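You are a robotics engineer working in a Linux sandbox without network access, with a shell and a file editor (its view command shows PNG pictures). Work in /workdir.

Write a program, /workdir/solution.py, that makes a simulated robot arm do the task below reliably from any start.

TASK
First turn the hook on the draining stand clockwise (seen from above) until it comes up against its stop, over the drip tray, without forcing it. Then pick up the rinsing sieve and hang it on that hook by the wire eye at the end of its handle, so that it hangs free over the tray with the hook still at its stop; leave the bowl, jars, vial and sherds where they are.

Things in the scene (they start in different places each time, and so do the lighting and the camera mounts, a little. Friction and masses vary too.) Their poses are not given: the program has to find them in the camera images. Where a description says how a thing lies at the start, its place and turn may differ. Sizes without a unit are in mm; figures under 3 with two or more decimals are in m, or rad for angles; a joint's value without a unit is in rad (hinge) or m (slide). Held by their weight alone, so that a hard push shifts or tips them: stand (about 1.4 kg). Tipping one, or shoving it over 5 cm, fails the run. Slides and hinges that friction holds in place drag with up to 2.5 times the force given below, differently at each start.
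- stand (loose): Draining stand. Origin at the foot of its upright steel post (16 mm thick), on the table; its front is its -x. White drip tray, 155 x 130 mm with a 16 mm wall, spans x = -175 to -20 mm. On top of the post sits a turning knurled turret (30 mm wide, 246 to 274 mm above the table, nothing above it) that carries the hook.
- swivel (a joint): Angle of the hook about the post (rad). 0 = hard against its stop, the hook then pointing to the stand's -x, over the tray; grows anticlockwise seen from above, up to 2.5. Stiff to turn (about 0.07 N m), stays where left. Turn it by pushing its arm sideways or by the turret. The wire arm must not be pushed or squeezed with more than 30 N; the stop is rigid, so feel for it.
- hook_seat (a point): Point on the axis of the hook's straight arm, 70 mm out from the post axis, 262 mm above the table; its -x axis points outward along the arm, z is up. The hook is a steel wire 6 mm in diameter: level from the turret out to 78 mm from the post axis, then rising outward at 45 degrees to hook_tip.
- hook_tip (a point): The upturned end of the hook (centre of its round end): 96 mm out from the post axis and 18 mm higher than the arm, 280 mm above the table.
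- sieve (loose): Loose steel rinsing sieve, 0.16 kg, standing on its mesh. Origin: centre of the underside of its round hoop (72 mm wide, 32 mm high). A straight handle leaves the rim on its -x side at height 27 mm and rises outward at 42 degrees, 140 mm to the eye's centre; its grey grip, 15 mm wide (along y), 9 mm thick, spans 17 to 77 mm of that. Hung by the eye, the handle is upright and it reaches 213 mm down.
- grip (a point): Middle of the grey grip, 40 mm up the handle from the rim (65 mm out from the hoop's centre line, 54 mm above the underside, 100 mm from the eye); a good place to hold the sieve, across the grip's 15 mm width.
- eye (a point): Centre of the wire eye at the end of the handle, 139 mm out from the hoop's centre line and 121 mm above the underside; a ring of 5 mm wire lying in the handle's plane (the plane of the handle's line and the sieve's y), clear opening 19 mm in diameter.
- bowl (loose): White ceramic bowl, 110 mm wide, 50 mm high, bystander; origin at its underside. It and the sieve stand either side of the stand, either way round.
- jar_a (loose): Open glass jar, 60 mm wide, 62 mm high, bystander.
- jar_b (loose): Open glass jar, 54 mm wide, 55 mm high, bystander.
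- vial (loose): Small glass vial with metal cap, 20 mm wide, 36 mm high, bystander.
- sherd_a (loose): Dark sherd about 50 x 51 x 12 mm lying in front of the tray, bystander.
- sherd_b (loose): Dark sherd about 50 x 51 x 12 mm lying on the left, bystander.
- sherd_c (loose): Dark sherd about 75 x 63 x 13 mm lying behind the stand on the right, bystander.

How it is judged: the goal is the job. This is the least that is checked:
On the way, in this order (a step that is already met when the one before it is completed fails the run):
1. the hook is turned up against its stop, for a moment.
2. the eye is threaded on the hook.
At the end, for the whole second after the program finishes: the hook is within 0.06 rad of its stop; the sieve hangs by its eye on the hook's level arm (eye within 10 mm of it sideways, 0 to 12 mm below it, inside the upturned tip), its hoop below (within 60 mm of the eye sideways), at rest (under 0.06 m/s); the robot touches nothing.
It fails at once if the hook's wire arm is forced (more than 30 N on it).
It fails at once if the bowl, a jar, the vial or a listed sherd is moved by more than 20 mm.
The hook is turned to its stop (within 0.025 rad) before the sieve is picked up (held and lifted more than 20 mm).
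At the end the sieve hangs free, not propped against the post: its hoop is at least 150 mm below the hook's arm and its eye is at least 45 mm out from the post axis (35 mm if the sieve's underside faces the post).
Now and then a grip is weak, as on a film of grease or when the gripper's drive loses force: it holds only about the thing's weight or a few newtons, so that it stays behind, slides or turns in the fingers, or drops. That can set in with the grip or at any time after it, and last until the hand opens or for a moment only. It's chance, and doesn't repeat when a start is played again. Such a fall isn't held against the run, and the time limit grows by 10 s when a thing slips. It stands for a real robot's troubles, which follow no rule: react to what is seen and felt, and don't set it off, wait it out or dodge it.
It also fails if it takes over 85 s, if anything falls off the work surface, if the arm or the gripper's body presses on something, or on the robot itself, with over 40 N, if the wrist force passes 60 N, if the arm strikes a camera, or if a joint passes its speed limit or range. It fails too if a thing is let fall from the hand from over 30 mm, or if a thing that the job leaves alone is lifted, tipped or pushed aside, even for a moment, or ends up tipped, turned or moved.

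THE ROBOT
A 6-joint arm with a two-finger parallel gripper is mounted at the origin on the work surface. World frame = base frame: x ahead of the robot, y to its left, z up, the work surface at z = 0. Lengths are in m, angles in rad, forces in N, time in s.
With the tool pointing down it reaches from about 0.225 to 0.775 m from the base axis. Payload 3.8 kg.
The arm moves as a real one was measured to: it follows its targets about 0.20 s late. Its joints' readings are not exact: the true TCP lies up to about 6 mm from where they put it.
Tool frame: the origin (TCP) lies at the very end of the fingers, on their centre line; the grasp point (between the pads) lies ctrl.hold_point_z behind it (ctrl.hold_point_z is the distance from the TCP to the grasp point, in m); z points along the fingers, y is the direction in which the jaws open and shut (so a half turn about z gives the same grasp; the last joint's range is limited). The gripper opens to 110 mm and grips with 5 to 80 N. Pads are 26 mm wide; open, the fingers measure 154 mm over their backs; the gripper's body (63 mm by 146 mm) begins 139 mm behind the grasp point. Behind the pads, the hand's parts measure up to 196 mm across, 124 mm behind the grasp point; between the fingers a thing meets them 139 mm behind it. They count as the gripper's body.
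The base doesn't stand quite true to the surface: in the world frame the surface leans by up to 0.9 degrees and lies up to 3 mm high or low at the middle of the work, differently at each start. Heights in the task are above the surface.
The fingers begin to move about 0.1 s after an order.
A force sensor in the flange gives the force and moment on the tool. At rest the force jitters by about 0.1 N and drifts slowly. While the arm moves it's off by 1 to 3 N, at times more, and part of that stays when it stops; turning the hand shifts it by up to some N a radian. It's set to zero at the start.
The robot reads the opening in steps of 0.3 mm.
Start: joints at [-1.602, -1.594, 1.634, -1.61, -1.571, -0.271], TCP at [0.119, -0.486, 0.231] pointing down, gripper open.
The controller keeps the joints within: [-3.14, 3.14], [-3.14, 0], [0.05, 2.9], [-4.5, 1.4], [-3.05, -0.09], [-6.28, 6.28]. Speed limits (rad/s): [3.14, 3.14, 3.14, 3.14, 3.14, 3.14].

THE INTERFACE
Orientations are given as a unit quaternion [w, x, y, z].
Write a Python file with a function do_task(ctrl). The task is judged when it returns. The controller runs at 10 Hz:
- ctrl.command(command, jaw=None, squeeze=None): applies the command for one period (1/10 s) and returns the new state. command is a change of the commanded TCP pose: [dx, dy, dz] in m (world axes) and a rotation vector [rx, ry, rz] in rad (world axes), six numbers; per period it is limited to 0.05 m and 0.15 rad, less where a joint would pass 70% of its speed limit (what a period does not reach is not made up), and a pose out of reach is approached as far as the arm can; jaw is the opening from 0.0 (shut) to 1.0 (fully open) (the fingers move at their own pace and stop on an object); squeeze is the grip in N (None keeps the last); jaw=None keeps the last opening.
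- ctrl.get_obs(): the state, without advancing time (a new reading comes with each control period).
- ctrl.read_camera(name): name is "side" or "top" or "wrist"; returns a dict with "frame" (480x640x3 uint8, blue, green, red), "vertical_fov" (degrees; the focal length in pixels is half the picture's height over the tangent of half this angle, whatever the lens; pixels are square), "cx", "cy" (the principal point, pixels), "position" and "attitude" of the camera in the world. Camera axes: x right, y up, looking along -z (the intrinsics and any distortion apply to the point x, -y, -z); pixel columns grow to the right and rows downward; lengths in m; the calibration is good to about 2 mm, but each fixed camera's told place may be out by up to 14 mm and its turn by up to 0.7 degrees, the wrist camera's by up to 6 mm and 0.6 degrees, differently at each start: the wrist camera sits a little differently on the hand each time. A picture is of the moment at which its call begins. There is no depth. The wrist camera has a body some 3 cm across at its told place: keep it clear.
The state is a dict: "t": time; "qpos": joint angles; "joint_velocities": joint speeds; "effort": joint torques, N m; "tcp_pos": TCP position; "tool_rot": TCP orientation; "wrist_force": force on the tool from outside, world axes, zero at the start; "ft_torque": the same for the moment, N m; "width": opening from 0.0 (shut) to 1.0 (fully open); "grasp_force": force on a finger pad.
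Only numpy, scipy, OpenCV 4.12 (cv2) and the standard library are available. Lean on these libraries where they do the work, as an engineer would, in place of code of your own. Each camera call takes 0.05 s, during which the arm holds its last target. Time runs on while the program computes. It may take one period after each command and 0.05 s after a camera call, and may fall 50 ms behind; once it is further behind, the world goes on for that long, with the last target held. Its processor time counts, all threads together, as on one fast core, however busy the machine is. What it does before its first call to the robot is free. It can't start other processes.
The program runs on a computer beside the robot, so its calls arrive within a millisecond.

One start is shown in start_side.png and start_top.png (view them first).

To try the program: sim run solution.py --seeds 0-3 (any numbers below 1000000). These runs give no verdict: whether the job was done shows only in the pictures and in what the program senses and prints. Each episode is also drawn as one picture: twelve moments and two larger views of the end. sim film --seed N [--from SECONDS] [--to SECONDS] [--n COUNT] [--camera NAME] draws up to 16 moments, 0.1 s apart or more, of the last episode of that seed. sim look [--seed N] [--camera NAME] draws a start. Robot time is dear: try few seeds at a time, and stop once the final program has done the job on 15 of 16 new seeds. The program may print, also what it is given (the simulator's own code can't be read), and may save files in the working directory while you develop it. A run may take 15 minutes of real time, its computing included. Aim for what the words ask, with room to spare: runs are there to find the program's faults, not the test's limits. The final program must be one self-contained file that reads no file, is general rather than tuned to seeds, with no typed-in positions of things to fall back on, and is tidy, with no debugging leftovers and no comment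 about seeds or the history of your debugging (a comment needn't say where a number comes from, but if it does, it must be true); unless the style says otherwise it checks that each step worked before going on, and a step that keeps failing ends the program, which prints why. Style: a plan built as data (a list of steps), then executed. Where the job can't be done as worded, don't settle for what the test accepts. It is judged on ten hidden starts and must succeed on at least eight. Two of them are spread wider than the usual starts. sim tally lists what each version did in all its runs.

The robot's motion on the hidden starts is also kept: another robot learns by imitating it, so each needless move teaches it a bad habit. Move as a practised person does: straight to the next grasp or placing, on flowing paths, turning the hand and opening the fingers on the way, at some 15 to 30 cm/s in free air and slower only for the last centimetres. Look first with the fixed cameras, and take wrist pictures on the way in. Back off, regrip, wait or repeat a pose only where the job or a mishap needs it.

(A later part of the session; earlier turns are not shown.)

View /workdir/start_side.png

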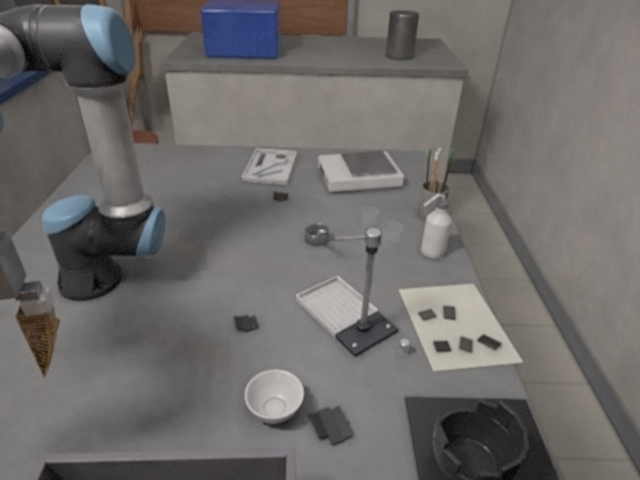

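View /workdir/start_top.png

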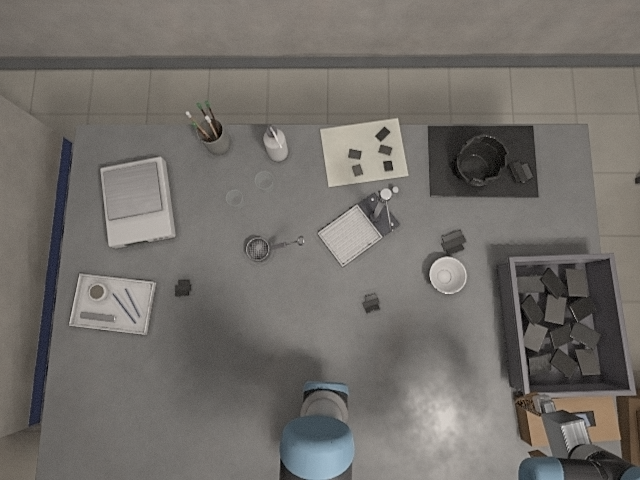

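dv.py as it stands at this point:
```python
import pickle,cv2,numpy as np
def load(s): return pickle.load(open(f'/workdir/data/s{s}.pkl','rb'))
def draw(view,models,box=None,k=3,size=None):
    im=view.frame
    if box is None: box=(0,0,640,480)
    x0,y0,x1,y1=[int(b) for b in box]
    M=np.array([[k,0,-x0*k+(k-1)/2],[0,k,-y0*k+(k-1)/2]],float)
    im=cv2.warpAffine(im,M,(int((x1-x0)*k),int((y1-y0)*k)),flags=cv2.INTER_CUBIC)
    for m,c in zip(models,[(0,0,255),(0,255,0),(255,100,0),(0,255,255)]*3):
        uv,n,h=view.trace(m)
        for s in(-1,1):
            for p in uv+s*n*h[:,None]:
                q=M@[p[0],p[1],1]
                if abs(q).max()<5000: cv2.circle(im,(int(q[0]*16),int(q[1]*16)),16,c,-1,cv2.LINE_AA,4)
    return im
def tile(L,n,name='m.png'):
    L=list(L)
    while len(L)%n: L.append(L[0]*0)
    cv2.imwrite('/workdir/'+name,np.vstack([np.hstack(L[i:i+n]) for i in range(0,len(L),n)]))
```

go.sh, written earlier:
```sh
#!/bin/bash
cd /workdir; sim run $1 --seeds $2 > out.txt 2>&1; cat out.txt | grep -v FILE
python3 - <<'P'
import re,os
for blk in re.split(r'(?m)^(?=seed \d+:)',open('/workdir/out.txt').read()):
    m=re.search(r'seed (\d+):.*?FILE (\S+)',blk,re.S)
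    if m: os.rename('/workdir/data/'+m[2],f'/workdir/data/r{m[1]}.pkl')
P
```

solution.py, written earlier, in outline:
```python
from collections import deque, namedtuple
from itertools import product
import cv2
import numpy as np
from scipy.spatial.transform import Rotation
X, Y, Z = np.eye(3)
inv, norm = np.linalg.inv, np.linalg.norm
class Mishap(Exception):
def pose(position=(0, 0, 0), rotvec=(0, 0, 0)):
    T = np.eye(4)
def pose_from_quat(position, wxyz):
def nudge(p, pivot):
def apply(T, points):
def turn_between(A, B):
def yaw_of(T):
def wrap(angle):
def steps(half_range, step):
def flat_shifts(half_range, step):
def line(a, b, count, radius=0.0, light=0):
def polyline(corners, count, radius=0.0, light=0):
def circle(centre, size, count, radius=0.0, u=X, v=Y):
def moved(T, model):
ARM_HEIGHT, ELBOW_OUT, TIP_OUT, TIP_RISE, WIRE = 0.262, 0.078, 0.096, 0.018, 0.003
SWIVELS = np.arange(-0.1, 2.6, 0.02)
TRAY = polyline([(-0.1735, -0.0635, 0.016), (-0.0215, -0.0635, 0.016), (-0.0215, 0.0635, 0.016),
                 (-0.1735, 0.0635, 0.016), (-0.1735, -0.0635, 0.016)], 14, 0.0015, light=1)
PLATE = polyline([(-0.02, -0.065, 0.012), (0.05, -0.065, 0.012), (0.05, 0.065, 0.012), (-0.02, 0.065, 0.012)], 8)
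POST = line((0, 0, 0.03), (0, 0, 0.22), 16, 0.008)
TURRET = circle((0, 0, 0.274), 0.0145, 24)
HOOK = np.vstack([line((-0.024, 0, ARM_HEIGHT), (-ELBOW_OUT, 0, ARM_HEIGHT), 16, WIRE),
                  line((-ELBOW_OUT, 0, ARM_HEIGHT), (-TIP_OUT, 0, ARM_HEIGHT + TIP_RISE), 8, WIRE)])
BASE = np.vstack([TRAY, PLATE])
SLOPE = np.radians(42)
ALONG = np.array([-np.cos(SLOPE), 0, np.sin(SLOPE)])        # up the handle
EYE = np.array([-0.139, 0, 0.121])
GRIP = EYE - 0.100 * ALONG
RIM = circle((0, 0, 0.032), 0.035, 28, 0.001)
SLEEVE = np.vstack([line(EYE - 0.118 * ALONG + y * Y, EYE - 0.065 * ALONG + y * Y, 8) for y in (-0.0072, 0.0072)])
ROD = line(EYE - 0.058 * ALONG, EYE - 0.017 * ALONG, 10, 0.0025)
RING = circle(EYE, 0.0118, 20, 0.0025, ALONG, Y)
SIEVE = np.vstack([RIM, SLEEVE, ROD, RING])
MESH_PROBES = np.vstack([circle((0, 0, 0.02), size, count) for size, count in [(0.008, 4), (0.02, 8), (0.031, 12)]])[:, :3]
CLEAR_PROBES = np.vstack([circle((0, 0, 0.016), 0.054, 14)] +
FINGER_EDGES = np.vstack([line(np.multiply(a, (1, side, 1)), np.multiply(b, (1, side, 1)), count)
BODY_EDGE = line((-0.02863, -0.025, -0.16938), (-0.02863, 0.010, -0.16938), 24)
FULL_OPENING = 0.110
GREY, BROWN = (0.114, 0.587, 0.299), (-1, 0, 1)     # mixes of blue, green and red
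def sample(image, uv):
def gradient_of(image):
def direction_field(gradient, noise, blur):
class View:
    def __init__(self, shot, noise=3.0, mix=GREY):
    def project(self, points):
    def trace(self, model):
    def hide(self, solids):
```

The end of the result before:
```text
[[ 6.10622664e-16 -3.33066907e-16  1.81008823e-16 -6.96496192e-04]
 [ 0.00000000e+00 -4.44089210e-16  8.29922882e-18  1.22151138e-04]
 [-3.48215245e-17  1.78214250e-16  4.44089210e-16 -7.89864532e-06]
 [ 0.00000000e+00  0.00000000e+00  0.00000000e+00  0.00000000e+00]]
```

```bash
cd /workdir; cat solution.py rec.py tail.py > dev.py; ./go.sh dev.py 0; cat > show.py <<'E'
import sys
from solution import *
from dv import *
np.set_printoptions(precision=3,suppress=True,linewidth=190)
r=pickle.load(open(f'data/r{sys.argv[1]}.pkl','rb')); a,b=float(sys.argv[2]),float(sys.argv[3])
for c,j,q,o in r['log']:
    if a<=o['t']<=b:
        T=pose_from_quat(o['tcp_pos'],o['tool_rot']); R=T[:3,:3]
        print('%.2f'%o['t'],(o['tcp_pos']*1000).round(1),waypoint(T,2)[3:5],'v%3d'%(norm(c[:3])*1e4),'F',o['wrist_force'].round(1),'Mtool',o['ft_torque']@R,'w%.1f g%.1f'%(o['width']*110,o['grasp_force']))
E
python3 show.py 0 0 100
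```

```text
seed 0: ran (22.21 s, 0.31 s of it while the program computed)
  peaks (forces smoothed over 0.04 s; joint_speed as a share of its limit): {'wrist_N': 3.97, 'joint_speed': 0.56}
  printed:
    survey 0.0
    straddle_hook 0.0
    push_hook_to_stop 3.91
    swivel 0.018203763755440836 True
    reach_for_sieve 7.46
    grip_sieve 10.96
    carry_to_hook 11.26
    hold 11.36 [-0.3 -0.5  0.3 -4.7  1.2  3.3] 0.63 [-0.0746 -0.0002 -0.086 ]
    hold 11.71 [-0.4 -1.  -0.   7.  -9.6  7.1] 0.21 [-0.0754  0.0014 -0.0849]
    hold 12.06 [-0.2 -1.3  0.   4.3 -6.   4.4] 0.07 [-0.075   0.0013 -0.0852]
    hold 12.41 [ 0.7 -1.2  0.1  4.1 17.9  4.6] 0.12 [-0.0725  0.0012 -0.087 ]
    hold 12.76 [ 0.7 -1.5  0.1  3.5 18.3  4.3] 0.12 [-0.0725  0.0014 -0.087 ]
    hold 13.11 [ 0.8 -1.5  0.1 -0.4 20.3  0.3] 0.14 [-0.0722  0.0008 -0.0872]
    hold 13.46 [ 0.6 -1.8  0.1 -5.4 17.6 -6.1] 0.19 [-0.0726  0.0003 -0.087 ]
    hold 13.81 [ 0.4 -1.5  0.  -0.1 10.7  0.1] 0.12 [-0.0732  0.0009 -0.0864]
    hold 14.16 [ 0.5 -0.9  0.  11.3 12.9 10.2] 0.27 [-0.073   0.0018 -0.0866]
    stand True [ 0.6 -5.4  5.7  1.4  7.7 22.7 14.5] [0.535  0.1031 0.2865]
    hold 14.41 [ 0.5 -1.   0.1  7.4 11.9  9.8] 0.22 [-0.0731  0.0016 -0.0866]
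    stand True [ 0.8 -5.7  6.   1.9  7.2 22.7 11.4] [0.5351 0.103  0.2867]
    hold 14.66 [ 0.5 -1.1  0.2  6.9 15.   8.9] 0.2 [-0.0729  0.0016 -0.0869]
    stand True [-0.2 -5.8  5.7  1.   1.6 22.4 15.4] [0.5343 0.104  0.2859]
    thread_eye 14.81
    hold 14.91 [ 0.5 -1.5  0.  -1.7 13.1 -2.4] 0.21 [-0.073   0.0006 -0.0866]
    stand True [ 0.1 -5.2  6.1 -2.9  5.2 23.6 27.8] [0.5339 0.1034 0.2866]
    hold 15.16 [ 0.6 -1.1  0.1  5.7 16.4  5.7] 0.25 [-0.0727  0.0012 -0.0869]
    stand True [ 0.6 -5.8  6.  -1.6  4.7 21.8 22.1] [0.534  0.103  0.2865]
    hold 15.41 [ 0.5 -0.7  0.1 11.9 17.  13.5] 0.16 [-0.0727  0.0018 -0.087 ]
    stand True [ 0.6 -5.8  5.8 -2.1  5.9 21.1 24.3] [0.5339 0.1029 0.2864]
    hold 15.66 [ 0.6 -0.3  0.  19.5 19.3 25.8] 0.15 [-0.0724  0.0029 -0.0871]
    stand True [ 0.4 -6.   6.1 -1.5  5.5 22.4 20.6] [0.5339 0.1032 0.2867]
    hold 15.91 [ 0.7 -0.4  0.1 18.1 22.6 21.6] 0.12 [-0.0721  0.0025 -0.0874]
    stand True [ 0.7 -6.1  5.6 -2.   6.1 21.8 21.2] [0.5339 0.1028 0.2862]
    hold 16.16 [ 0.7 -0.7  0.1 16.6 20.5 20.8] 0.15 [-0.0723  0.0027 -0.0872]
    stand True [ 0.9 -6.2  5.6 -2.1  6.3 21.6 21.3] [0.5338 0.1027 0.2862]
    hold 16.41 [ 0.7 -1.7  0.1 10.5 19.3 11.4] 0.13 [-0.0724  0.0026 -0.0872]
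    stand True [ 0.8 -6.3  5.5 -2.2  5.8 20.3 21.5] [0.5338 0.1028 0.286 ]
    hold 16.66 [ 0.7 -1.5  0.1  8.2 20.8 11.3] 0.12 [-0.0722  0.0023 -0.0873]
    stand True [ 0.2 -6.6  5.8 -2.   4.3 17.9 19.3] [0.5338 0.1034 0.2862]
    hold 16.91 [ 1.  -1.3  0.1  5.3 28.   6.2] 0.14 [-0.0715  0.0014 -0.0878]
    stand True [ 2.2 -5.8  5.4 -5.4 11.7 18.2 36.5] [0.5335 0.101  0.2865]
    hold 17.16 [ 1.4 -1.2  0.2  4.4 41.1  5.9] 0.13 [-0.0701  0.0013 -0.0888]
    stand True [ 3.8 -5.7  4.2 -6.6  5.7 23.1 34. ] [0.5337 0.0996 0.2847]
    hold 17.41 [ 0.8 -1.4  0.1  1.6 23.4  4. ] 0.04 [-0.072   0.0012 -0.0874]
    stand True [ 0.1 -6.5  5.6 -4.6  6.6 22.1 20.6] [0.5334 0.1034 0.2862]
    down [ 0.06260605  0.00006391 -0.00964162]
    release 18.56
seed 0 drawn, picture: /workdir/pics/film_28_0.png
1 run
0.46 [ 119.  -485.4  231.1] [ 1.812 -0.   ] v 69 F [-0.8 -0.8 -0.2] Mtool [ 0.099 -0.056  0.013] w110.0 g0.0
0.56 [ 121.1 -482.9  231.7] [ 1.824 -0.   ] v140 F [-1.5 -0.4 -0.8] Mtool [ 0.151 -0.096 -0.001] w84.2 g0.0
0.66 [ 126.6 -476.4  233.2] [ 1.854 -0.   ] v210 F [-1.8 -0.4 -0.3] Mtool [ 0.169 -0.084 -0.011] w46.9 g0.0
0.76 [ 136.3 -465.2  236. ] [ 1.905 -0.   ] v279 F [-3.3 -1.7 -0.2] Mtool [ 0.219 -0.076  0.008] w37.3 g0.0
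0.86 [ 150.3 -449.2  240. ] [ 1.979 -0.   ] v280 F [-1.7 -1.8 -0.5] Mtool [ 0.13  -0.041  0.005] w36.1 g0.0
0.96 [ 166.6 -430.3  244.6] [ 2.067 -0.   ] v280 F [-3.2 -0.3 -0.9] Mtool [0.096 0.021 0.005] w36.1 g0.0
1.06 [ 184.  -410.1  249.5] [ 2.159 -0.   ] v280 F [-3.6  0.4 -0.2] Mtool [0.105 0.057 0.007] w36.1 g0.0
1.16 [ 201.6 -389.4  254.5] [2.255 0.   ] v280 F [-4.  -0.2  0.1] Mtool [0.123 0.08  0.019] w36.1 g0.0
1.26 [ 219.3 -368.5  259.5] [2.351 0.   ] v280 F [-4.9 -0.2 -0.1] Mtool [0.11  0.104 0.013] w36.1 g0.0
1.36 [ 237.1 -347.5  264.4] [2.447 0.   ] v280 F [-5.8  0.9 -1. ] Mtool [0.132 0.138 0.029] w36.1 g0.0
1.46 [ 254.9 -326.5  269.4] [2.543 0.   ] v279 F [-5.9 -1.5 -0.8] Mtool [0.141 0.131 0.037] w36.1 g0.0
1.56 [ 272.6 -305.5  274.4] [2.64 0.  ] v280 F [-7.8 -1.  -0.2] Mtool [0.158 0.199 0.045] w36.1 g0.0
1.66 [ 290.4 -284.5  279.4] [2.736 0.   ] v280 F [-7.6 -1.6 -0.2] Mtool [0.146 0.235 0.051] w36.1 g0.0
1.76 [ 308.1 -263.5  284.4] [2.833 0.   ] v280 F [-8.2 -2.1 -1.2] Mtool [0.15  0.233 0.051] w36.1 g0.0
1.86 [ 325.8 -242.5  289.4] [2.929 0.   ] v280 F [-8.  -3.8 -0.5] Mtool [0.152 0.263 0.053] w36.1 g0.0
1.96 [ 343.5 -221.5  294.5] [3.026 0.   ] v279 F [-8.5 -4.5 -0.4] Mtool [0.148 0.295 0.062] w36.1 g0.0
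2.06 [ 361.2 -200.5  299.6] [3.122 0.   ] v279 F [-9.6 -4.7 -0.5] Mtool [0.174 0.324 0.093] w36.1 g0.0
2.16 [ 378.9 -179.5  304.6] [3.219 0.   ] v279 F [-9.9 -5.1 -0.9] Mtool [0.156 0.328 0.076] w36.1 g0.0
2.31 [ 402.3 -151.1  311.4] [3.347 0.   ] v276 F [-9.5 -6.1  0.3] Mtool [0.164 0.354 0.082] w36.1 g0.0
2.41 [ 415.6 -133.6  315.8] [ 3.421 -0.   ] v256 F [-9.9 -7.4 -0.7] Mtool [0.196 0.431 0.091] w36.1 g0.0
2.56 [ 433.9 -107.4  322.5] [3.517 0.   ] v229 F [-10.   -7.8   0. ] Mtool [0.117 0.406 0.108] w36.1 g0.0
2.66 [444.3 -91.7 325.8] [3.563 0.   ] v204 F [-10.5  -8.2  -0.3] Mtool [0.123 0.436 0.095] w36.1 g0.0
2.81 [458.7 -69.4 329.2] [3.607 0.   ] v162 F [-10.2  -8.5  -0.6] Mtool [0.072 0.409 0.112] w36.1 g0.0
2.91 [467.  -57.8 329.7] [3.62 0.  ] v116 F [-9.5 -8.9 -0.1] Mtool [0.078 0.4   0.093] w36.1 g0.0
3.06 [477.8 -44.2 327.7] [3.627 0.   ] v 83 F [-8.9 -8.2 -0. ] Mtool [0.066 0.332 0.083] w36.1 g0.0
3.16 [482.7 -38.5 324.9] [3.629 0.   ] v 68 F [-10.1  -8.6  -0.4] Mtool [0.065 0.381 0.111] w36.1 g0.0
3.31 [487.2 -33.8 318.4] [ 3.629 -0.   ] v 84 F [-9.8 -8.7 -0.4] Mtool [0.071 0.364 0.114] w36.1 g0.0
3.41 [488.6 -32.8 312.8] [3.629 0.   ] v 91 F [-10.9  -8.4   0.2] Mtool [0.079 0.416 0.114] w36.1 g0.0
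3.56 [489.2 -32.5 302.5] [ 3.628 -0.   ] v 99 F [-10.   -9.   -0.2] Mtool [0.091 0.429 0.103] w36.1 g0.0
3.66 [489.5 -32.6 295.2] [3.627 0.   ] v106 F [-10.1  -8.8  -0.1] Mtool [0.101 0.413 0.108] w36.1 g0.0
3.81 [489.6 -32.8 282.8] [ 3.627 -0.   ] v109 F [-9.9 -8.9 -0.2] Mtool [0.124 0.44  0.104] w36.1 g0.0
3.91 [489.7 -32.8 274.6] [3.626 0.   ] v 83 F [-9.6 -8.1 -0.4] Mtool [0.093 0.414 0.107] w36.1 g0.0
4.06 [489.5 -32.6 263. ] [ 3.626 -0.   ] v 61 F [-10.   -8.2   0.1] Mtool [0.108 0.413 0.109] w36.1 g0.0
4.16 [488.9 -31.5 257.5] [ 3.624 -0.   ] v 59 F [-9.8 -9.  -0.3] Mtool [0.15  0.403 0.107] w36.1 g0.0
4.26 [487.4 -28.4 253.4] [ 3.611 -0.   ] v 78 F [-9.1 -9.6 -0.4] Mtool [0.206 0.41  0.095] w36.1 g0.0
4.36 [485.2 -23.2 251.3] [ 3.575 -0.   ] v103 F [-10.1  -8.9  -1.2] Mtool [0.194 0.439 0.108] w36.1 g0.0
4.46 [482.8 -15.7 250.6] [ 3.511 -0.   ] v101 F [-9.5 -9.4  0.4] Mtool [0.614 0.631 0.088] w36.1 g0.6
4.56 [480.8  -6.8 250.4] [ 3.416 -0.   ] v101 F [-10.   -7.7  -0.6] Mtool [0.576 0.633 0.092] w36.1 g0.6
4.66 [479.8   2.9 250.4] [ 3.299 -0.   ] v101 F [-10.3  -7.8   0. ] Mtool [0.591 0.647 0.08 ] w36.1 g0.7
4.76 [480.   12.8 250.5] [ 3.171 -0.   ] v101 F [-10.1  -6.9  -0.2] Mtool [0.593 0.562 0.068] w36.1 g0.7
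4.86 [481.6  22.7 250.5] [3.039 0.   ] v101 F [-9.9 -6.  -0.2] Mtool [0.597 0.554 0.063] w36.1 g0.7
4.96 [484.5  32.2 250.6] [ 2.905 -0.   ] v101 F [-10.   -4.3   0.2] Mtool [0.597 0.535 0.042] w36.1 g0.6
5.06 [488.6  41.3 250.7] [ 2.77 -0.  ] v101 F [-8.9 -3.9 -0.4] Mtool [0.593 0.505 0.05 ] w36.1 g0.7
5.16 [493.9  49.8 250.8] [ 2.636 -0.   ] v101 F [-9.8 -2.8 -0.9] Mtool [0.589 0.494 0.028] w36.1 g0.7
5.26 [500.4  57.5 250.9] [ 2.501 -0.   ] v101 F [-7.3 -2.2  0.6] Mtool [0.59  0.419 0.019] w36.1 g0.7
5.36 [507.7  64.2 250.9] [ 2.366 -0.   ] v101 F [-6.7 -0.5  0.5] Mtool [0.564 0.411 0.025] w36.1 g0.7
5.46 [515.9  70.  251. ] [ 2.232 -0.   ] v 80 F [-6.1 -0.1 -0. ] Mtool [0.486 0.362 0.013] w36.1 g0.6
5.56 [523.8  74.5 251. ] [ 2.111 -0.   ] v 59 F [-4.4  0.3  0.6] Mtool [ 0.461  0.266 -0.002] w36.1 g0.6
5.66 [530.6  77.6 251. ] [ 2.011 -0.   ] v 38 F [-2.4 -0.1  0.3] Mtool [ 0.356  0.067 -0.   ] w36.1 g0.6
5.76 [535.9  79.5 251. ] [1.937 0.   ] v 16 F [-2.4 -0.1 -0.1] Mtool [ 0.328 -0.031 -0.009] w36.1 g0.6
5.86 [539.4  80.6 251. ] [1.889 0.   ] v 15 F [-1.2 -0.5  0.4] Mtool [ 0.282 -0.154 -0.014] w36.1 g0.5
5.96 [541.7  81.2 251. ] [1.857 0.   ] v 15 F [-1.3 -1.   0.4] Mtool [ 0.306 -0.2   -0.025] w36.1 g0.5
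6.06 [543.6  81.5 251. ] [1.831 0.   ] v 15 F [-1.2 -0.3 -0. ] Mtool [ 0.279 -0.186 -0.004] w36.1 g0.5
6.16 [545.3  81.8 251. ] [1.808 0.   ] v 15 F [-1.4 -0.3  0.2] Mtool [ 0.291 -0.17  -0.015] w36.1 g0.5
6.26 [546.9  82.  251. ] [1.787 0.   ] v 16 F [-1.3 -0.8 -0.2] Mtool [ 0.305 -0.15  -0.018] w36.1 g0.5
6.36 [548.5  82.1 251. ] [1.766 0.   ] v 13 F [-0.8 -0.5  0.4] Mtool [ 0.284 -0.121 -0.022] w36.1 g0.5
6.46 [550.   82.2 251. ] [1.747 0.   ] v  9 F [-1.1 -0.4  0.3] Mtool [ 0.296 -0.092 -0.008] w36.1 g0.5
6.56 [551.2  82.3 251. ] [1.731 0.   ] v  5 F [-1.3 -0.8  0. ] Mtool [ 0.281 -0.084 -0.013] w36.1 g0.5
6.66 [552.   82.4 251. ] [1.719 0.   ] v  1 F [-0.4  0.1  0.4] Mtool [ 0.278 -0.08  -0.016] w36.1 g0.5
6.76 [552.4  82.4 251. ] [1.714 0.   ] v 21 F [-0.6  0.1  0.2] Mtool [ 0.23  -0.084 -0.015] w36.1 g0.5
6.86 [551.8  82.2 251.3] [1.717 0.   ] v 25 F [ 0.1  0.5 -0.5] Mtool [-0.039 -0.003 -0.003] w36.1 g0.1
6.96 [550.2  82.  252. ] [1.725 0.   ] v 50 F [ 0.  -0.1 -0.5] Mtool [-0.024  0.006 -0.004] w36.1 g0.0
7.06 [548.   81.6 254.3] [ 1.733 -0.   ] v 83 F [ 0.1  0.2 -0.7] Mtool [-0.038  0.014  0.01 ] w36.1 g0.0
7.16 [545.5  81.1 259.4] [ 1.741 -0.   ] v110 F [ 0.7  0.4 -0. ] Mtool [-0.033 -0.009 -0.01 ] w36.1 g0.0
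7.26 [543.1  80.5 267.5] [ 1.747 -0.   ] v138 F [ 0.1  0.4 -1.3] Mtool [-0.021  0.007  0.015] w36.1 g0.0
7.36 [541.3  80.  278.5] [ 1.75 -0.  ] v140 F [ 0.3  0.3 -0.5] Mtool [-0.016 -0.003 -0.007] w36.1 g0.0
7.46 [539.9  79.5 291.1] [ 1.752 -0.   ] v117 F [ 0.2  0.7 -0.4] Mtool [-0.04  -0.011  0.019] w36.1 g0.0
7.61 [538.2  78.7 307.8] [1.755 0.   ] v 98 F [ 0.1  0.7 -0.5] Mtool [-0.049  0.085  0.003] w36.1 g0.0
7.71 [537.   76.1 315.7] [ 1.771 -0.   ] v112 F [ 0.   1.4 -0.7] Mtool [-0.062  0.106  0.02 ] w47.8 g0.0
7.81 [535.6  69.8 322.1] [1.814 0.   ] v150 F [ 0.3  1.1 -0.2] Mtool [-0.056  0.113  0.012] w49.6 g0.0
7.91 [533.8  59.1 326.1] [1.887 0.   ] v198 F [-0.5  2.3  0.4] Mtool [-0.078  0.128  0.014] w49.9 g0.0
8.01 [531.5  43.9 327.9] [1.99 0.  ] v198 F [-1.9  0.8 -0.4] Mtool [-0.004  0.097  0.014] w49.9 g0.0
8.11 [529.   26.  328.5] [2.112 0.   ] v198 F [-2.7  0.5  0.3] Mtool [0.019 0.084 0.014] w49.9 g0.0
8.21 [526.4   7.  328.9] [2.241 0.   ] v198 F [-5.2  0.9  0.6] Mtool [0.085 0.095 0.011] w49.9 g0.0
8.31 [523.7 -12.4 328.7] [2.374 0.   ] v203 F [-5.4 -0.2  0.2] Mtool [0.105 0.126 0.027] w49.9 g0.0
8.41 [521.1 -32.  326.7] [2.509 0.   ] v217 F [-5.8 -0.8  0.7] Mtool [0.111 0.135 0.027] w49.9 g0.0
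8.51 [518.4 -51.7 321.3] [2.643 0.001] v239 F [-6.8  0.4  0.4] Mtool [0.1   0.173 0.035] w49.9 g0.0
8.61 [515.8 -71.3 311.7] [2.778 0.001] v267 F [-7.9 -2.6 -0.2] Mtool [0.148 0.223 0.05 ] w49.9 g0.0
8.71 [513.1 -91.1 297.9] [2.913 0.001] v268 F [-8.1 -3.6  1. ] Mtool [0.138 0.226 0.061] w49.9 g0.0
8.81 [ 510.4 -110.8  281.6] [3.048 0.   ] v268 F [-8.9 -3.4 -0.5] Mtool [0.15  0.295 0.068] w49.9 g0.0
8.91 [ 507.7 -130.5  264.2] [3.183 0.   ] v268 F [-9.3 -5.4  0.5] Mtool [0.152 0.305 0.077] w49.9 g0.0
9.01 [ 504.9 -150.1  246.4] [3.318 0.   ] v268 F [-10.1  -6.1   0.5] Mtool [0.148 0.356 0.081] w49.9 g0.0
9.16 [ 500.8 -176.4  222.3] [ 3.498 -0.   ] v250 F [-9.5 -7.   0. ] Mtool [0.107 0.371 0.085] w49.9 g0.0
9.26 [ 498.2 -191.8  208.8] [3.608 0.   ] v224 F [-9.8 -7.9  0.7] Mtool [0.069 0.391 0.107] w49.9 g0.0
9.41 [ 493.3 -213.7  189.9] [ 3.766 -0.   ] v187 F [-10.6  -9.9   0.9] Mtool [0.094 0.485 0.102] w49.9 g0.0
9.51 [ 490.5 -225.2  178.8] [3.852 0.   ] v159 F [ -9.9 -10.6  -0.1] Mtool [0.12  0.504 0.123] w49.9 g0.0
9.66 [ 486.4 -237.7  161.7] [ 3.95 -0.  ] v160 F [ -9.3 -12.3   0.6] Mtool [0.075 0.563 0.145] w49.9 g0.0
9.76 [ 484.9 -242.5  150. ] [ 3.987 -0.   ] v179 F [ -9.2 -11.8   0.6] Mtool [0.059 0.542 0.113] w49.9 g0.0
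9.91 [ 483.5 -245.4  129.7] [ 4.01 -0.  ] v179 F [ -9.4 -11.3   0.5] Mtool [0.025 0.51  0.139] w49.9 g0.0
10.01 [ 483.4 -246.   116.1] [4.015 0.   ] v159 F [-10.1 -11.   -0.7] Mtool [0.001 0.521 0.134] w49.9 g0.0
10.16 [ 482.9 -246.1   95.6] [4.017 0.   ] v136 F [ -9.4 -11.1  -0.5] Mtool [0.015 0.496 0.128] w49.9 g0.0
10.26 [ 482.9 -246.2   84.1] [4.017 0.   ] v114 F [-10.  -11.9  -0.3] Mtool [0.048 0.509 0.137] w49.9 g0.0
10.41 [ 482.7 -246.    68.5] [4.017 0.   ] v 91 F [ -9.6 -11.1  -0. ] Mtool [0.015 0.496 0.114] w49.9 g0.0
10.51 [ 482.8 -246.    60.3] [4.017 0.   ] v 77 F [ -9.4 -11.6   0.3] Mtool [0.008 0.499 0.133] w49.9 g0.0
10.66 [ 482.7 -245.9   49.6] [4.016 0.   ] v 53 F [ -8.4 -12.4  -0. ] Mtool [0.047 0.497 0.119] w49.9 g0.0
10.76 [ 482.7 -245.9   44.4] [4.016 0.   ] v 30 F [-10.  -11.8   0.3] Mtool [0.023 0.506 0.142] w49.9 g0.0
10.86 [ 482.7 -245.9   40.3] [4.016 0.   ] v  8 F [ -9.5 -11.3  -0. ] Mtool [0.004 0.477 0.137] w49.9 g0.0
10.96 [ 482.7 -245.8   37.7] [4.017 0.   ] v  1 F [ -8.9 -11.4  -0.9] Mtool [0.025 0.491 0.135] w49.9 g0.0
11.06 [ 482.7 -245.8   36.6] [4.017 0.   ] v  0 F [ -8.9 -11.8  -0.5] Mtool [0.027 0.492 0.115] w49.9 g0.0
11.16 [ 482.7 -245.8   36.2] [4.017 0.   ] v  0 F [ -9.7 -11.7  -0.7] Mtool [-0.003  0.514  0.14 ] w24.1 g0.0
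11.26 [ 482.7 -245.8   36.1] [4.017 0.   ] v  0 F [-10.4 -11.    1.5] Mtool [-0.442  0.443  0.192] w12.3 g45.0
11.36 [ 482.7 -245.7   36.2] [4.017 0.   ] v 34 F [-10.3 -11.5  -1.6] Mtool [-0.191  0.572  0.157] w12.3 g45.0
11.51 [ 482.6 -245.8   38.4] [ 4.017 -0.   ] v 69 F [ -9.5 -11.7  -2.3] Mtool [0.006 0.611 0.14 ] w13.5 g10.0
11.61 [ 482.5 -245.6   42.4] [ 4.016 -0.   ] v123 F [ -9.9 -12.2  -1.7] Mtool [0.095 0.651 0.126] w13.5 g9.9
11.71 [ 481.7 -243.6   50.2] [ 4.005 -0.   ] v189 F [ -8.6 -12.7  -2.1] Mtool [0.239 0.644 0.1  ] w13.5 g9.9
11.86 [ 479.1 -236.2   66.9] [3.966 0.   ] v226 F [ -9.3 -11.7  -2.6] Mtool [0.144 0.297 0.135] w11.1 g45.0
11.96 [ 475.7 -227.3   79.1] [ 3.919 -0.   ] v271 F [ -8.4 -12.2  -3.2] Mtool [0.235 0.492 0.119] w10.8 g45.0
12.06 [ 470.3 -212.9   93.9] [ 3.843 -0.   ] v276 F [ -9.2 -10.2  -2.6] Mtool [0.198 0.449 0.119] w10.8 g45.0
12.21 [ 460.9 -187.7  114.2] [3.713 0.   ] v277 F [ -9.6 -10.6  -1.3] Mtool [0.203 0.394 0.105] w10.8 g45.0
12.31 [ 454.  -170.   124.8] [ 3.62 -0.  ] v278 F [-9.4 -9.1 -1.7] Mtool [0.225 0.365 0.105] w10.8 g45.0
12.41 [ 446.  -148.7  135.3] [ 3.51 -0.  ] v279 F [-10.4  -7.4  -2.4] Mtool [0.198 0.321 0.095] w10.8 g45.0
12.56 [ 434.  -117.3  148.2] [3.348 0.   ] v279 F [-10.   -5.5  -2.1] Mtool [0.199 0.294 0.075] w10.8 g45.0
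12.66 [426.3 -97.5 155.1] [ 3.243 -0.   ] v275 F [-9.1 -6.7 -1.6] Mtool [0.277 0.241 0.067] w10.8 g45.0
12.76 [417.9 -74.8 162.2] [ 3.125 -0.   ] v270 F [-9.3 -4.7 -1.4] Mtool [0.203 0.211 0.063] w10.8 g45.0
12.91 [406.5 -42.5 170.7] [2.959 0.003] v259 F [-8.6 -4.  -1.8] Mtool [0.22  0.186 0.044] w10.8 g45.0
13.01 [400.6 -22.8 174.8] [2.856 0.009] v245 F [-7.4 -4.3 -1.6] Mtool [0.259 0.141 0.055] w10.8 g45.0
13.11 [395.7  -0.7 178.4] [2.744 0.022] v229 F [-7.7 -1.9 -1.8] Mtool [0.207 0.229 0.04 ] w10.8 g45.0
13.26 [391.5  29.6 182.7] [2.593 0.052] v216 F [-6.9 -1.5 -2.1] Mtool [0.195 0.281 0.026] w10.8 g45.0
13.36 [391.2  47.  184.9] [2.503 0.075] v206 F [-5.6 -1.6 -2.3] Mtool [0.209 0.321 0.014] w10.8 g45.0
13.46 [393.3  65.7 187.4] [2.407 0.103] v202 F [-5.9 -0.5 -1.9] Mtool [0.184 0.434 0.021] w10.8 g45.0
13.61 [399.3  91.2 190.9] [2.276 0.145] v205 F [-4.9 -0.2 -3.3] Mtool [0.145 0.525 0.015] w10.8 g45.0
13.71 [405.3 105.9 193.2] [2.193 0.17 ] v214 F [-4.3 -0.7 -3.5] Mtool [0.172 0.541 0.005] w10.8 g45.0
13.81 [414.5 121.8 195.9] [2.102 0.2  ] v231 F [-4.5 -0.8 -2.8] Mtool [0.155 0.661 0.011] w10.8 g45.0
13.96 [431.6 144.2 199.6] [1.986 0.245] v210 F [-3.5  0.  -2.6] Mtool [0.041 0.816 0.021] w10.8 g45.0
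14.06 [443.7 156.2 202. ] [1.928 0.273] v214 F [-2.4  0.9 -3.6] Mtool [0.101 0.922 0.002] w10.8 g45.0
14.16 [459.1 167.  204.7] [1.882 0.306] v170 F [-1.   0.8 -3.5] Mtool [-0.057  1.02   0.014] w10.8 g45.0
14.31 [481.1 176.5 207.3] [1.845 0.352] v129 F [-0.4  0.9 -3.9] Mtool [-0.134  1.202  0.027] w10.8 g45.0
14.41 [492.6 176.9 207.7] [1.834 0.379] v139 F [ 0.4 -0.1 -4.3] Mtool [-0.109  1.234  0.01 ] w10.8 g45.0
14.56 [507.4 171.1 206.6] [1.826 0.418] v114 F [-0.1 -0.4 -5. ] Mtool [-0.129  1.31   0.02 ] w10.8 g45.0
14.66 [513.6 164.9 204.6] [1.822 0.439] v 98 F [-0.2 -0.1 -4.8] Mtool [-0.088  1.328  0.015] w10.8 g45.0
14.81 [519.4 154.8 200. ] [1.817 0.465] v 74 F [ 0.2 -0.5 -3.9] Mtool [-0.045  1.352  0.019] w10.8 g45.0
14.91 [521.7 149.2 197. ] [1.815 0.479] v 57 F [-0.4 -1.4 -5.5] Mtool [-0.039  1.396  0.03 ] w10.8 g45.0
15.06 [523.6 142.6 192.3] [1.814 0.495] v 52 F [-0.4 -0.9 -4.7] Mtool [-0.009  1.462 -0.005] w10.8 g45.0
15.16 [524.5 139.1 189.5] [1.815 0.503] v 48 F [-0.6 -1.1 -5.4] Mtool [-0.023  1.486  0.02 ] w10.8 g45.0
15.31 [525.3 134.3 185.5] [1.82  0.514] v 49 F [-0.  -1.2 -5.4] Mtool [-0.045  1.538  0.016] w10.8 g45.0
15.41 [525.9 131.2 183. ] [1.822 0.52 ] v 49 F [-0.4 -1.2 -5.2] Mtool [-0.024  1.591  0.016] w10.8 g45.0
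15.56 [526.8 126.5 179.3] [1.826 0.529] v 49 F [ 0.1 -1.8 -5.3] Mtool [-0.056  1.585  0.021] w10.8 g45.0
15.66 [527.5 123.4 177.1] [1.827 0.536] v 49 F [ 1.1 -0.9 -5.9] Mtool [-0.07   1.611  0.017] w10.8 g45.0
15.81 [528.7 118.6 173.5] [1.827 0.548] v 49 F [-0.3 -1.2 -5.4] Mtool [-0.032  1.652  0.025] w10.8 g45.0
15.91 [529.6 115.4 171.4] [1.825 0.557] v 49 F [-0.3 -0.3 -5.7] Mtool [-0.018  1.671  0.014] w10.8 g45.0
16.06 [531.  110.6 168. ] [1.822 0.574] v 49 F [ 0.3 -1.2 -5.6] Mtool [-0.042  1.722  0.022] w10.8 g45.0
16.16 [532.  107.4 165.9] [1.82  0.585] v 49 F [-0.  -1.1 -5.8] Mtool [-0.031  1.731  0.019] w10.8 g45.0
16.31 [533.4 102.5 162.6] [1.815 0.602] v 49 F [-0.5 -1.8 -5.5] Mtool [0.019 1.795 0.01 ] w10.8 g45.0
16.41 [534.3  99.3 160.7] [1.812 0.614] v 48 F [ 0.2 -1.3 -6. ] Mtool [-0.024  1.822  0.031] w10.8 g45.0
16.56 [535.6  94.1 158. ] [1.81  0.635] v 48 F [ 0.1 -1.5 -6. ] Mtool [0.013 1.896 0.03 ] w10.8 g45.0
16.66 [536.5  90.6 156.9] [1.809 0.651] v 49 F [-0.1 -1.4 -5.9] Mtool [0.005 1.911 0.025] w10.8 g45.0
16.81 [537.7  85.  155.7] [1.809 0.68 ] v 49 F [ 0.3 -1.5 -6.4] Mtool [0.    2.007 0.023] w10.8 g45.0
16.91 [538.5  81.1 155.3] [1.81  0.701] v 49 F [ 0.7 -2.3 -6.5] Mtool [-0.018  2.042  0.005] w10.8 g45.0
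17.06 [539.6  75.3 154.9] [1.812 0.735] v 49 F [ 0.5 -1.3 -6.2] Mtool [-0.002  2.228  0.029] w10.8 g45.0
17.16 [540.5  71.5 154.9] [1.813 0.757] v 49 F [-0.4 -1.1 -6.7] Mtool [0.036 2.341 0.028] w10.8 g45.0
17.31 [541.9  65.7 154.8] [1.818 0.787] v 49 F [-1.2 -0.7 -7.2] Mtool [0.051 2.564 0.048] w10.8 g45.0
17.41 [542.8  61.9 154.8] [1.822 0.803] v 43 F [-0.6 -0.8 -7.8] Mtool [0.078 2.679 0.047] w11.1 g45.0
17.56 [544.1  56.6 154.5] [1.83  0.823] v 30 F [-1.7  0.5 -8.9] Mtool [0.111 2.878 0.067] w11.1 g45.0
17.66 [544.8  53.9 154.2] [1.835 0.832] v 18 F [-1.9  0.4 -8. ] Mtool [0.116 2.891 0.068] w11.1 g45.0
17.76 [545.3  51.7 153.6] [1.839 0.838] v  9 F [-1.8  0.9 -7.7] Mtool [0.115 2.916 0.071] w11.1 g45.0
17.86 [545.5  50.4 152.9] [1.841 0.843] v 12 F [-1.3  1.  -8.1] Mtool [0.095 2.912 0.084] w11.1 g45.0
17.96 [545.6  50.1 152. ] [1.841 0.846] v 11 F [-1.   0.4 -7.4] Mtool [0.09  2.883 0.057] w11.1 g45.0
18.06 [545.5  50.3 151. ] [1.84  0.849] v 11 F [-0.6  0.  -7.3] Mtool [0.101 2.848 0.071] w11.1 g45.0
18.16 [545.4  50.7 150. ] [1.838 0.852] v 12 F [-0.3 -0.8 -7.6] Mtool [0.028 2.735 0.067] w11.1 g45.0
18.26 [545.3  51.1 149. ] [1.836 0.854] v  9 F [-0.5 -2.1 -7.3] Mtool [0.004 2.585 0.053] w10.8 g45.0
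18.36 [545.2  51.6 148.1] [1.834 0.856] v  6 F [ 0.1 -3.2 -7.1] Mtool [-0.047  2.496  0.019] w10.8 g45.0
18.46 [545.1  51.9 147.3] [1.833 0.858] v  3 F [ 0.5 -3.4 -6.6] Mtool [-0.079  2.406  0.01 ] w10.8 g45.0
18.56 [545.   52.2 146.8] [1.832 0.859] v  0 F [ 0.2 -3.2 -6.4] Mtool [-0.058  2.416  0.027] w10.8 g45.0
18.66 [544.9  52.4 146.5] [1.831 0.86 ] v  4 F [ 0.6 -2.9 -7.2] Mtool [-0.075  2.44   0.015] w10.8 g45.0
18.76 [545.   52.3 146.6] [1.831 0.86 ] v  0 F [ 0.2 -3.  -5.5] Mtool [-0.07   2.033  0.024] w34.9 g0.0
18.86 [544.9  52.4 146.8] [1.832 0.86 ] v 34 F [ 0.4 -3.1 -5.7] Mtool [-0.064  2.052  0.024] w43.9 g0.0
18.96 [544.6  53.6 147.9] [1.832 0.86 ] v 70 F [ 1.1 -3.9 -6. ] Mtool [-0.088  2.031  0.021] w44.8 g0.0
19.06 [543.8  56.7 150.7] [1.832 0.86 ] v105 F [ 0.9 -3.9 -6.2] Mtool [-0.09   2.053  0.008] w45.1 g0.0
19.16 [542.4  62.3 155.6] [1.832 0.86 ] v139 F [-0.1 -3.5 -6. ] Mtool [-0.05   2.062  0.025] w45.1 g0.0
19.26 [540.5  70.2 162.5] [1.832 0.86 ] v140 F [ 0.1 -3.5 -6.4] Mtool [-0.07   2.042  0.024] w45.1 g0.0
19.36 [538.3  79.6 170.8] [1.831 0.86 ] v129 F [-0.3 -4.2 -7.3] Mtool [-0.058  2.055  0.016] w45.1 g0.0
19.46 [535.9  89.1 179.2] [1.831 0.86 ] v 94 F [ 0.2 -2.5 -5.4] Mtool [-0.08   2.043  0.031] w45.1 g0.0
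19.56 [533.8  97.5 186.7] [1.831 0.86 ] v 59 F [ 1.2 -2.6 -5.4] Mtool [-0.073  2.042  0.021] w45.1 g0.0
19.66 [532.1 103.8 192.4] [1.831 0.86 ] v 24 F [-0.3 -1.9 -5.3] Mtool [-0.053  2.052  0.035] w45.1 g0.0
19.86 [530.4 109.8 197.7] [1.831 0.86 ] v  0 F [ 0.3 -3.1 -5.9] Mtool [-0.084  2.06   0.03 ] w45.1 g0.0
20.06 [530.  110.8 198.7] [1.831 0.86 ] v  0 F [ 0.6 -2.8 -5.6] Mtool [-0.064  2.063  0.016] w45.1 g0.0
20.26 [530.  111.  198.8] [1.831 0.86 ] v  0 F [ 0.6 -2.6 -5.6] Mtool [-0.067  2.05   0.026] w45.1 g0.0
20.46 [530.  111.  198.8] [1.831 0.86 ] v  0 F [ 0.6 -2.8 -5.7] Mtool [-0.07   2.049  0.024] w45.1 g0.0
20.66 [530.  111.  198.8] [1.831 0.86 ] v  0 F [ 0.5 -2.7 -5.8] Mtool [-0.076  2.054  0.029] w45.1 g0.0
```

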